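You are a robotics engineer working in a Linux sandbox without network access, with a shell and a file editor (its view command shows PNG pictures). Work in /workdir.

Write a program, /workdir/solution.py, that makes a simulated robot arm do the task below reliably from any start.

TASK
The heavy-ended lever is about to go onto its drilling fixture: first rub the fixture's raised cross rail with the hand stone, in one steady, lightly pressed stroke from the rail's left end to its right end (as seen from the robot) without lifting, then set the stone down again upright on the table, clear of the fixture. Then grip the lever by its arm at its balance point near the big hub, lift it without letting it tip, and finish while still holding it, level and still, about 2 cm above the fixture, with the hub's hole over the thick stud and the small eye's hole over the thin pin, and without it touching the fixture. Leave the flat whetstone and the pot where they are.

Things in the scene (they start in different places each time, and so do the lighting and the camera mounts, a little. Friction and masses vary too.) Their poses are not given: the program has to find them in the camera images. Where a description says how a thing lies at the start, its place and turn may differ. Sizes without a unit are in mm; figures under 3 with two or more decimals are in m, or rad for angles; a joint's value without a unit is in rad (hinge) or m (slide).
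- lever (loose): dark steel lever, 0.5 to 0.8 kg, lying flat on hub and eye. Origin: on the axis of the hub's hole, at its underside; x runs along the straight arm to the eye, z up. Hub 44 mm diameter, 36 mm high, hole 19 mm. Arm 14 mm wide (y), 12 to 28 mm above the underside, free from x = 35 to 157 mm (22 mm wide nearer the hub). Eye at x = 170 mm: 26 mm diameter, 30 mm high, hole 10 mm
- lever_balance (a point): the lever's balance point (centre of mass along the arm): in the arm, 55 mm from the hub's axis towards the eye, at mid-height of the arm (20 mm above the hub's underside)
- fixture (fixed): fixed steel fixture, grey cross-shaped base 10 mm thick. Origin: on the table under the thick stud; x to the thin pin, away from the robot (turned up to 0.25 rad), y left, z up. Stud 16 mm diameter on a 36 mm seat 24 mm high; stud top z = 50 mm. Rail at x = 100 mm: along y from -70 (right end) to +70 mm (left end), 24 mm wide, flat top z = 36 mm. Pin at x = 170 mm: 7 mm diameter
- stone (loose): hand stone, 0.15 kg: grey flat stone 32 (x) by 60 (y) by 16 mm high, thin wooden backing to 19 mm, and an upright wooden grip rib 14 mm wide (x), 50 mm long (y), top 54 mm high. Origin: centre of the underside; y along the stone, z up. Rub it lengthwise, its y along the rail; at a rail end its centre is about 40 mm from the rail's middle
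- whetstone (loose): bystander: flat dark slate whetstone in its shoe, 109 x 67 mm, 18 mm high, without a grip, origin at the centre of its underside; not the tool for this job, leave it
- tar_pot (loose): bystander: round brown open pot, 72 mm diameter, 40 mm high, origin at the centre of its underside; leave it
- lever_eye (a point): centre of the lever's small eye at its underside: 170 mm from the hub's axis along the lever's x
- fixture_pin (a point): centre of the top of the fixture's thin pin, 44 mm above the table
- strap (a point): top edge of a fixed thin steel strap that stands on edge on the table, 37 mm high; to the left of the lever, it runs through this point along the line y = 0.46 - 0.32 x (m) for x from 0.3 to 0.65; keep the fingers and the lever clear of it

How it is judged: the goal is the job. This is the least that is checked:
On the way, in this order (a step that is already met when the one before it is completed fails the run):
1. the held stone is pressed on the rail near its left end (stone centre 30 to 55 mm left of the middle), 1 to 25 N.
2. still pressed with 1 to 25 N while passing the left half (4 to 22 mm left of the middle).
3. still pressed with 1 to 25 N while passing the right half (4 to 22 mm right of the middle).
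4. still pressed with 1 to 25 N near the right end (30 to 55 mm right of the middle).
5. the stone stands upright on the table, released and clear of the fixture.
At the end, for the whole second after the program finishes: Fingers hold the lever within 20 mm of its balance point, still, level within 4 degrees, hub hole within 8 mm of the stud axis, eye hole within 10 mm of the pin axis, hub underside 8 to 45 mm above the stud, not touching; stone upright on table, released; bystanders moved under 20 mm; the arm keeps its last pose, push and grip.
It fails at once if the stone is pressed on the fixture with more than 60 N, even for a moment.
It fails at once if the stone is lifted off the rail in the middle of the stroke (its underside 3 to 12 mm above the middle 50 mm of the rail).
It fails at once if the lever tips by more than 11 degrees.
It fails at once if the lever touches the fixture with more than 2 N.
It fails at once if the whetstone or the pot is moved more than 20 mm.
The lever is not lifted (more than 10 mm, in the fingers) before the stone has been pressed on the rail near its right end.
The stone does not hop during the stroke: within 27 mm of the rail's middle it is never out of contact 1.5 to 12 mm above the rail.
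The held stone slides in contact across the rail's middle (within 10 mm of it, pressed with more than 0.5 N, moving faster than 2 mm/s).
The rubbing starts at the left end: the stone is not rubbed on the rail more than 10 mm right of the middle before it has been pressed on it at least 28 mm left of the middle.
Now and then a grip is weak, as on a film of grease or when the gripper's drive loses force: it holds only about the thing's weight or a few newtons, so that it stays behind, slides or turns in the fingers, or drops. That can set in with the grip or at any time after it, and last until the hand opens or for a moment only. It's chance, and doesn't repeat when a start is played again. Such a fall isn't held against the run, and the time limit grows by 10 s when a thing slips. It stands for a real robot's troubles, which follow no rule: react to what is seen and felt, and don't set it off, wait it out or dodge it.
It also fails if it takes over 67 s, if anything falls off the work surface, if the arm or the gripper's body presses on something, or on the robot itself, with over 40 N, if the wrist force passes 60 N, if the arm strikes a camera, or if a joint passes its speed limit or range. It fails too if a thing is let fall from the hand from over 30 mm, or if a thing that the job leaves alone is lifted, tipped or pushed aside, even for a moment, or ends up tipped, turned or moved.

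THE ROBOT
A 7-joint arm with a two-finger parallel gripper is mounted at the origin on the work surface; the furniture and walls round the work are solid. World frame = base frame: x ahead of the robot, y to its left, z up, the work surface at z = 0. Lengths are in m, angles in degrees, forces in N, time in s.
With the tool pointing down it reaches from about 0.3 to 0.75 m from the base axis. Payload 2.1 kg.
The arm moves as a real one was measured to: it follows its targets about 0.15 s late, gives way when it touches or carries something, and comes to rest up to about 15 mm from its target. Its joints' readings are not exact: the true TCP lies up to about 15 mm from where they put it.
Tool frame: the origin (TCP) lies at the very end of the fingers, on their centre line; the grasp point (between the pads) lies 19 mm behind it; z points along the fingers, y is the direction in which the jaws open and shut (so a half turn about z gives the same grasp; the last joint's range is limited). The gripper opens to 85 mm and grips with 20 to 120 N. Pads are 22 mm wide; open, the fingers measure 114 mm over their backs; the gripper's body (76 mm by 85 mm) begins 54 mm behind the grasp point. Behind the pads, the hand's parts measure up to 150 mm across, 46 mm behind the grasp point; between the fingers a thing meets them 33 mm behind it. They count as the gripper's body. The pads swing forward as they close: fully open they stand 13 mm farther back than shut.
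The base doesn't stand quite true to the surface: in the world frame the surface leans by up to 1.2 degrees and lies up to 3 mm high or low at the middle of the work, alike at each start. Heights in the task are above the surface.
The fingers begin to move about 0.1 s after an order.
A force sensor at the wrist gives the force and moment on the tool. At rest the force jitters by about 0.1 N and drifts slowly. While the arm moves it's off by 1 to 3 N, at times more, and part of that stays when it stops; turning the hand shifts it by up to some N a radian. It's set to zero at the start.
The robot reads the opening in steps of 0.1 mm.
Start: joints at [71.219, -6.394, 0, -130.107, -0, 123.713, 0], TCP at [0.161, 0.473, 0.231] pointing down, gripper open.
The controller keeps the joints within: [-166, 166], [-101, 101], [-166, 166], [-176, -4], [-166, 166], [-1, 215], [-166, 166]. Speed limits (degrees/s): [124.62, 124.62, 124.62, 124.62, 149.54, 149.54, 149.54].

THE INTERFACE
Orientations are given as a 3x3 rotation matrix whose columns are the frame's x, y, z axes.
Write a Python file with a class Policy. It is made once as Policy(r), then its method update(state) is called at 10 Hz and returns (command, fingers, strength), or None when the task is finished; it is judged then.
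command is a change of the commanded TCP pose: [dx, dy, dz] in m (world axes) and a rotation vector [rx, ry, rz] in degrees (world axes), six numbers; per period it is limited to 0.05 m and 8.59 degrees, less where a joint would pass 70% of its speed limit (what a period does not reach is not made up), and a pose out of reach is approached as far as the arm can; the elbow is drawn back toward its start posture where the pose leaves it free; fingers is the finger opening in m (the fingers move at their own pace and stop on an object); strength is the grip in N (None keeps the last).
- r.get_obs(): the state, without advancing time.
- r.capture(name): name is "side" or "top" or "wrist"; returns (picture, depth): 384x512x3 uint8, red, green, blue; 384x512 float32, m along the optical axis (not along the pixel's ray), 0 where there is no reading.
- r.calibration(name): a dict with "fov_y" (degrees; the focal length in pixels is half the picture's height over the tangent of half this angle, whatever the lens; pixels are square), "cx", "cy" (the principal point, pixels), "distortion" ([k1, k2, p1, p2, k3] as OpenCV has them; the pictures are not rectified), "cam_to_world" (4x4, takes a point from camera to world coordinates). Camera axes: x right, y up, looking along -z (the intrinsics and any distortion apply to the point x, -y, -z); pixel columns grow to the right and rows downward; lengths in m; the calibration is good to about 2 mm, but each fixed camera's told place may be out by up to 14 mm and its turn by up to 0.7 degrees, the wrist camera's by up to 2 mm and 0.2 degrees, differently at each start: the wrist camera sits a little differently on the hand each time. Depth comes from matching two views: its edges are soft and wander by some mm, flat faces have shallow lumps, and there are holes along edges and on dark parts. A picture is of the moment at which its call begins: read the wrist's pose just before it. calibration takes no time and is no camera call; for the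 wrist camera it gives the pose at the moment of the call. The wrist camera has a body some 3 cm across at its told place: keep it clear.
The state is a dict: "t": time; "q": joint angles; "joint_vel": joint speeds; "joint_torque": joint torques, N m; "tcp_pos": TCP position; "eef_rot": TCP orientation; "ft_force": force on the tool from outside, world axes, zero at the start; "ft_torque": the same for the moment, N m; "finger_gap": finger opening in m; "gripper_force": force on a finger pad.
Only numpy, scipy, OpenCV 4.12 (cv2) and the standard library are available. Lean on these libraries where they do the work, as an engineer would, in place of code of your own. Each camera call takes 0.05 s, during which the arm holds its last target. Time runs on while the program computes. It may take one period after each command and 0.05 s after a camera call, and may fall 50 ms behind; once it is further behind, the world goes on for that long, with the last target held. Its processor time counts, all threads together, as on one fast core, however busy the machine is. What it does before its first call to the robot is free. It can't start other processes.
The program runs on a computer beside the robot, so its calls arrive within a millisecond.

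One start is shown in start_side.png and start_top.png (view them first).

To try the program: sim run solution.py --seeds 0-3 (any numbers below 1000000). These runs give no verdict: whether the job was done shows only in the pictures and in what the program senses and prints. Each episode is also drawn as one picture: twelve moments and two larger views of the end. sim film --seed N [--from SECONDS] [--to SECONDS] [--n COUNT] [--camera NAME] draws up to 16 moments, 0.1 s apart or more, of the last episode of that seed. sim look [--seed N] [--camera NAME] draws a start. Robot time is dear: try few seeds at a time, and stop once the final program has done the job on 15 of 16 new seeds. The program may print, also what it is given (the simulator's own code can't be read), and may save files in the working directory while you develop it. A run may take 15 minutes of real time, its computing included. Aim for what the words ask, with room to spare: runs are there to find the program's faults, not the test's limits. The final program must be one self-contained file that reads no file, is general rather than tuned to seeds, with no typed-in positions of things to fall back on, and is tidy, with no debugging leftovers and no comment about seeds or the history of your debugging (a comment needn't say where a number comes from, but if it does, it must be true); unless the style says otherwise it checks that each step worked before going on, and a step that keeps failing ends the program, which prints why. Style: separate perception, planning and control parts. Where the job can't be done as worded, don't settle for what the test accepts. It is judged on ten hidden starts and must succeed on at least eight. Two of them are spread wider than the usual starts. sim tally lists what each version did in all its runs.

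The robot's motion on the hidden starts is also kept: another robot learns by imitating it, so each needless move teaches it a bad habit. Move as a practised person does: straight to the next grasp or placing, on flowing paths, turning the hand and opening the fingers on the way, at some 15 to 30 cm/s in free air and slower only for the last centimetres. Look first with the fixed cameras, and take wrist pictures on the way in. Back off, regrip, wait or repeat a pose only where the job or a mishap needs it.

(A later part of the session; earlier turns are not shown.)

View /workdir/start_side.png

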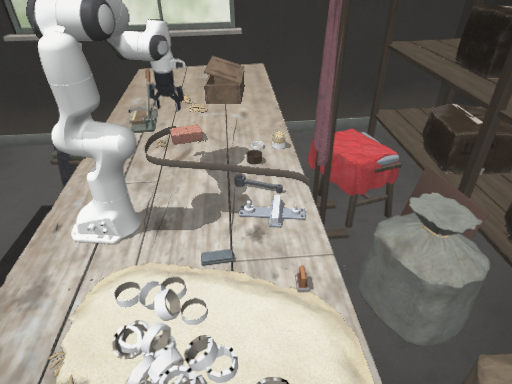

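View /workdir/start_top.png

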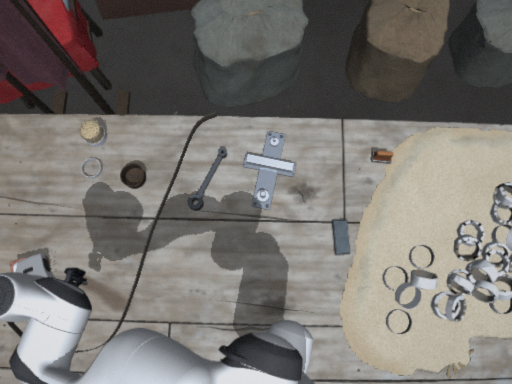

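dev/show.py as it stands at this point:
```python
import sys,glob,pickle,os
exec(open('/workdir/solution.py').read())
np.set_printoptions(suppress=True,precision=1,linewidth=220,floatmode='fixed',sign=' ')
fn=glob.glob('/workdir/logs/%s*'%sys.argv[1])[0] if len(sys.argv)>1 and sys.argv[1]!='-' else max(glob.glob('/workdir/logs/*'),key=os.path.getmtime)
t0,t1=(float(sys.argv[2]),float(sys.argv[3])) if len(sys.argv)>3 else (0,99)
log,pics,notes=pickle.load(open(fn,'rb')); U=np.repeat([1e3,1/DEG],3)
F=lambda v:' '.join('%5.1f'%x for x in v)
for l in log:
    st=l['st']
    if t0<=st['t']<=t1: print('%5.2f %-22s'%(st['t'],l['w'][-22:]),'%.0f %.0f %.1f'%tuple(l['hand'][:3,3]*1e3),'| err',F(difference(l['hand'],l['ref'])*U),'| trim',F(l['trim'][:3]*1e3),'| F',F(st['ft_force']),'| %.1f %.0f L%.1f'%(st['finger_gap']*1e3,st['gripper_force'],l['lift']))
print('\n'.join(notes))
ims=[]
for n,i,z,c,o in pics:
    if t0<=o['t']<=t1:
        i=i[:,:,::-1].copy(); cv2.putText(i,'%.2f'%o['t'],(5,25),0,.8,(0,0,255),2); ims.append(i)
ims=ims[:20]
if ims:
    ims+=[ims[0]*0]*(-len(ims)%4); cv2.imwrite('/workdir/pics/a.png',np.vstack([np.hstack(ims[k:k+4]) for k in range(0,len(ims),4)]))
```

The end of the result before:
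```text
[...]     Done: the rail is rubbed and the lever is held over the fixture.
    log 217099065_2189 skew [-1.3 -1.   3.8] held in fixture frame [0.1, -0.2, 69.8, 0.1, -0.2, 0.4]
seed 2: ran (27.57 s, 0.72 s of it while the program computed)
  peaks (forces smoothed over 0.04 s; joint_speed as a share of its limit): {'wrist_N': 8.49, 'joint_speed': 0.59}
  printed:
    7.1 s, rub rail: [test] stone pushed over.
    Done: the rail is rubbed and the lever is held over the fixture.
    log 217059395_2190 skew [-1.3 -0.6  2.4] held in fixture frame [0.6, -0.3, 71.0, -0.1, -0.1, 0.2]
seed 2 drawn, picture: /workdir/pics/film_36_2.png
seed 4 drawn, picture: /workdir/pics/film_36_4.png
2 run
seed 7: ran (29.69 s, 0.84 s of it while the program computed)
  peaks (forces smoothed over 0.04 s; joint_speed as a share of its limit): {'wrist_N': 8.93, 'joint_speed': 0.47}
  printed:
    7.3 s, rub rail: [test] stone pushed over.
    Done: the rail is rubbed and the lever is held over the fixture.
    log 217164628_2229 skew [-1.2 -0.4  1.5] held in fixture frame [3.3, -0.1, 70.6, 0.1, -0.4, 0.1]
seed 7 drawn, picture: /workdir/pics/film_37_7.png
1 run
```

```bash
cd /workdir; python3 dev/show.py 217099065 29.6 39 | cut -c1-150 | awk '$1>29.5&&$1<39' | awk 'NR%2==0||/fit st/'; python3 dev/show.py 217099065 9 29 >/dev/null;  sim film --seed 4 --from 11 --to 28 --n 16
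```

View /workdir/pics/a.png

```text
29.76 ub_rail/lift/run_until 516 -217 34.3 | err   1.1  -0.9   0.2  -0.3  -0.2   0.2 | trim  -0.4  -0.4   1.4 | F   0.8   4.2  -1.7 | 12.9 78 L1.5
29.96 ub_rail/lift/run_until 517 -217 38.2 | err   2.1  -1.3  -1.6  -0.3  -0.4   0.2 | trim  -0.6  -0.3   1.5 | F   1.5   4.3  -2.3 | 13.6 30 L1.5
30.16 ver/put_back/run_until 517 -218 57.9 | err   3.0  -2.0  -2.4  -0.4  -0.5   0.1 | trim  -0.8  -0.2   1.7 | F   0.7   4.3  -1.2 | 13.6 30 L1.5
30.36 /lower_onto/touch_down 516 -218 80.3 | err   1.8  -1.9  -0.2  -0.4  -0.4  -0.1 | trim  -1.3   0.3   1.8 | F   1.1   5.4  -1.3 | 13.6 30 L1.5
30.61 /lower_onto/touch_down 515 -217 81.5 | err   0.6  -1.4   0.5  -0.3  -0.2  -0.1 | trim  -1.4   0.5   1.8 | F   1.4   4.4  -1.2 | 13.6 30 L1.5
30.81 /lower_onto/touch_down 514 -217 71.7 | err  -1.3  -0.2   2.3  -0.1   0.2  -0.1 | trim  -1.4   0.6   1.6 | F   1.1   3.8   0.3 | 13.6 30 L1.5
31.01 /lower_onto/touch_down 514 -216 50.8 | err  -2.0   1.0   0.7   0.0   0.4   0.0 | trim  -1.1   0.5   1.5 | F   1.1   4.5  -2.8 | 13.6 30 L1.5
31.21 /lower_onto/touch_down 515 -216 40.2 | err  -1.4   1.3   0.0   0.0   0.2   0.0 | trim  -0.7   0.2   1.5 | F   1.2   4.3  -1.8 | 13.6 30 L1.5
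31.41 /lower_onto/touch_down 516 -217 37.1 | err  -0.3   0.6   0.4  -0.0   0.1   0.0 | trim  -0.6   0.0   1.4 | F   1.2   4.2  -1.4 | 13.6 30 L1.5
31.61 er/let_go/open_fingers 516 -217 33.6 | err  -0.3   0.3   0.0  -0.1   0.0   0.0 | trim  -0.5  -0.1   1.4 | F   0.1   4.9   2.1 | 13.6 29 L0.0
31.81 b_rail/pick_stone/pick 516 -217 33.5 | err  -0.3   0.3  -0.0  -0.1   0.0   0.0 | trim  -0.4  -0.2   1.4 | F   1.0   4.4   0.1 | 26.9 0 L0.0
32.06 b_rail/pick_stone/pick 516 -217 33.5 | err  -0.2   0.3  -0.0  -0.1   0.0   0.0 | trim  -0.3  -0.3   1.4 | F   0.9   4.2  -0.2 | 38.0 0 L0.0
32.26 b_rail/pick_stone/pick 516 -217 33.5 | err   0.3  -0.2  -0.1  -0.1  -0.0  -0.0 | trim  -0.3  -0.3   1.4 | F   1.1   4.3   0.1 | 38.0 0 L0.0
32.51 b_rail/pick_stone/pick 516 -217 33.5 | err   1.2  -0.9  -0.2  -0.1  -0.1  -0.1 | trim  -0.6  -0.1   1.5 | F   0.9   4.3  -0.1 | 38.0 0 L0.0
32.71 b_rail/pick_stone/pick 515 -218 33.2 | err   1.0  -1.6  -0.7  -0.2  -0.1  -0.4 | trim  -1.0   0.4   1.7 | F   1.1   4.4   0.0 | 38.0 0 L0.0
32.91 one/pick/close_fingers 514 -217 33.2 | err   0.7  -1.6  -0.6  -0.2  -0.1  -0.3 | trim  -1.2   0.9   1.9 | F   0.8   4.3  -0.1 | 38.0 0 L0.0
33.11 ub_rail/lift/run_until 515 -217 34.4 | err   0.9  -1.7   0.6  -0.2  -0.2  -0.2 | trim  -1.4   1.4   1.9 | F   0.7   3.6  -0.9 | 12.9 78 L1.5
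33.36 ub_rail/lift/run_until 514 -217 34.4 | err   0.2  -1.3  -0.6  -0.2  -0.1  -0.2 | trim  -1.5   1.6   1.9 | F   1.4   4.3  -2.3 | 12.9 78 L1.5
33.56 ring_to_rail/run_until 515 -217 52.4 | err   1.0  -1.7  -1.9  -0.2  -0.2  -0.2 | trim  -1.5   1.7   2.0 | F   0.6   5.1  -2.4 | 12.9 78 L1.5
33.81 ring_to_rail/run_until 515 -216 73.0 | err   1.0  -1.2  -2.3  -0.1  -0.2  -0.5 | trim  -1.6   1.7   2.1 | F   0.8   4.4  -1.4 | 12.9 78 L1.5
34.01 ring_to_rail/run_until 518 -201 81.4 | err   0.7  -0.5  -0.4   0.0  -0.1  -1.4 | trim  -1.6   1.7   2.1 | F   1.3   2.3  -1.9 | 12.9 78 L1.5
34.21 ring_to_rail/run_until 525 -169 81.4 | err   1.5   1.2  -0.3  -0.0  -0.0  -0.7 | trim  -1.6   1.7   2.1 | F   2.6   4.5  -2.2 | 12.9 78 L1.5
34.41 ring_to_rail/run_until 532 -136 81.5 | err   1.5   0.5  -0.0  -0.0  -0.1  -0.4 | trim  -1.6   1.7   2.1 | F   1.3   3.1  -2.5 | 12.9 78 L1.5
34.61 ring_to_rail/run_until 538 -101 81.4 | err   0.6   0.9  -0.0   0.0  -0.1  -0.3 | trim  -1.6   1.7   2.1 | F   4.1   4.8  -0.5 | 12.9 78 L1.5
34.81 ring_to_rail/run_until 544 -59 81.9 | err  -1.5   1.2   0.7   0.0  -0.0  -0.2 | trim  -1.6   1.7   2.1 | F   3.2   5.8  -2.7 | 12.9 78 L1.5
35.06 /lower_onto/touch_down 551 -34 82.6 | err  -1.8  -3.3   0.7  -0.0  -0.1   1.7 | trim  -1.5   1.8   2.1 | F   4.1   3.3  -1.9 | 12.9 78 L1.5
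35.26 /lower_onto/touch_down 563 -20 90.2 | err  -1.2   1.7   0.3   0.2  -0.2   1.2 | trim  -1.4   1.7   2.0 | F   5.2   5.1  -1.4 | 12.9 78 L1.5
35.46 /lower_onto/touch_down 569 -22 92.1 | err  -3.2   2.3  -0.3   0.4   0.1  -0.2 | trim  -0.9   1.4   2.0 | F   5.0   3.4  -0.7 | 12.9 78 L1.5
35.66 /lower_onto/touch_down 569 -23 83.5 | err  -3.3   2.0   0.1   0.4   0.5  -0.2 | trim  -0.3   1.0   2.1 | F   4.7   4.0  -1.3 | 12.9 78 L1.5
35.86 /lower_onto/touch_down 571 -24 77.5 | err  -1.4   1.2   0.3   0.3   0.5  -0.2 | trim   0.2   0.6   1.9 | F   4.7   3.4  -1.7 | 12.9 78 L1.5
36.06 /lower_onto/touch_down 572 -24 74.1 | err  -0.7   1.2   0.1   0.3   0.4  -0.1 | trim   0.4   0.3   1.9 | F   4.8   3.7  -1.5 | 12.9 78 L1.5
36.26 /lower_onto/touch_down 573 -24 70.7 | err  -0.1   1.1  -0.1   0.2   0.3  -0.1 | trim   0.5   0.0   2.0 | F   4.9   3.8  -1.3 | 12.9 78 L1.5
36.46 ub_rail/rub_rail/press 573 -24 69.5 | err   0.4   1.0   0.0   0.2   0.2  -0.1 | trim   0.4  -0.2   1.9 | F   3.5   3.6   2.1 | 12.9 79 L-7.4
36.71 rail/rub_rail/slide_to 573 -24 69.3 | err   0.2   1.0  -0.2   0.2   0.2  -0.1 | trim   0.3  -0.5   1.9 | F   4.7   3.8   7.3 | 12.9 79 L-7.2
36.91 rail/rub_rail/slide_to 573 -25 69.3 | err   0.8   3.1  -0.2   0.2   0.1  -0.1 | trim   0.2  -0.9   1.9 | F   5.3   6.9   7.2 | 12.9 79 L-6.9
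37.11 rail/rub_rail/slide_to 571 -32 69.3 | err   1.1   3.5  -0.2   0.2   0.1  -0.3 | trim   0.0  -1.5   1.9 | F   5.2   6.0   6.3 | 12.9 79 L-6.9
37.31 rail/rub_rail/slide_to 569 -42 69.3 | err   0.9   2.4  -0.2   0.1   0.1  -0.3 | trim  -0.1  -1.9   1.9 | F   4.7   6.0   6.6 | 12.9 79 L-6.8
37.51 rail/rub_rail/slide_to 567 -51 69.4 | err   0.8   2.2  -0.2   0.1   0.1  -0.2 | trim  -0.3  -2.3   1.9 | F   5.2   5.9   7.2 | 12.9 79 L-6.6
37.71 rail/rub_rail/slide_to 564 -60 69.4 | err   0.5   1.6  -0.2   0.0   0.1  -0.1 | trim  -0.4  -2.6   1.9 | F   5.5   6.1   6.3 | 12.9 79 L-6.6
37.91 rail/rub_rail/slide_to 562 -70 69.4 | err   0.2   1.1  -0.2  -0.0   0.1  -0.1 | trim  -0.4  -2.8   1.9 | F   4.6   5.8   6.3 | 12.9 79 L-6.6
38.11 rail/rub_rail/slide_to 559 -79 69.4 | err   0.0   0.8  -0.2  -0.1   0.1  -0.0 | trim  -0.4  -2.9   1.9 | F   4.9   6.0   7.1 | 12.9 79 L-6.6
38.31 rail/rub_rail/slide_to 557 -88 69.5 | err  -0.1   0.5  -0.2  -0.1   0.1   0.0 | trim  -0.4  -3.0   1.9 | F   5.0   6.3   6.6 | 12.9 79 L-6.5
38.51 rail/rub_rail/slide_to 555 -97 69.5 | err  -0.4   0.3  -0.2  -0.1   0.2   0.1 | trim  -0.3  -3.1   1.9 | F   4.3   6.7   6.3 | 12.9 79 L-6.5
38.71 rail/rub_rail/slide_to 553 -103 69.5 | err  -0.0   0.6  -0.2  -0.1   0.2   0.1 | trim  -0.3  -3.2   1.9 | F   4.9   6.0   7.2 | 12.9 79 L-6.4
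38.91 ne_away/lift/run_until 553 -104 69.5 | err   0.1   0.9  -0.2  -0.1   0.2   0.1 | trim  -0.3  -3.5   1.9 | F   4.7   6.5   7.0 | 12.9 79 L1.5
29.61 fit stone INHAND on 1119 share 0.00 moved [-1.5, -2.5, 0.1, -0.3, -0.0, -0.0]
30.36 fit stone INHAND on 1127 share 0.00 moved [0.6, 0.2, 0.0, 0.1, 0.0, 0.0]
31.81 fit stone [514.2, -216.6, 8.9, 0.0, -2.8, -116.9] on 1452 share 0.00 moved [-0.0, -0.0, -0.0, 0.0, 0.1, 0.1]
32.26 fit stone [514.4, -216.5, 8.9, 0.3, -2.6, -116.6] on 1579 share 0.00 moved [-0.2, 0.1, 0.0, -0.0, 0.3, 0.2]
33.11 fit stone INHAND on 1103 share 0.00 moved [-0.8, -1.5, 0.1, -0.2, 0.0, 0.0]
33.56 fit stone INHAND on 1091 share 0.00 moved [0.0, 0.0, 0.1, 0.1, -0.0, -0.0]
34.81 fit stone INHAND on 1099 share 0.00 moved [0.1, 0.1, -0.1, -0.1, -0.0, 0.0]
34.81 fit fixture [467.3, -47.4, 5.7, -1.4, -1.9, -9.7] on 5506 share 0.02 moved [-1.6, 0.8, 0.0, 0.0, -0.0, -0.2]
36.56 fit stone INHAND on 1098 share 0.00 moved [-0.2, 0.1, 0.1, 0.1, -0.0, 0.0]
38.91 fit stone INHAND on 1105 share 0.00 moved [-0.6, -0.2, 0.1, -0.2, -0.0, 0.0]
picture: /workdir/pics/part_0_4.png
```

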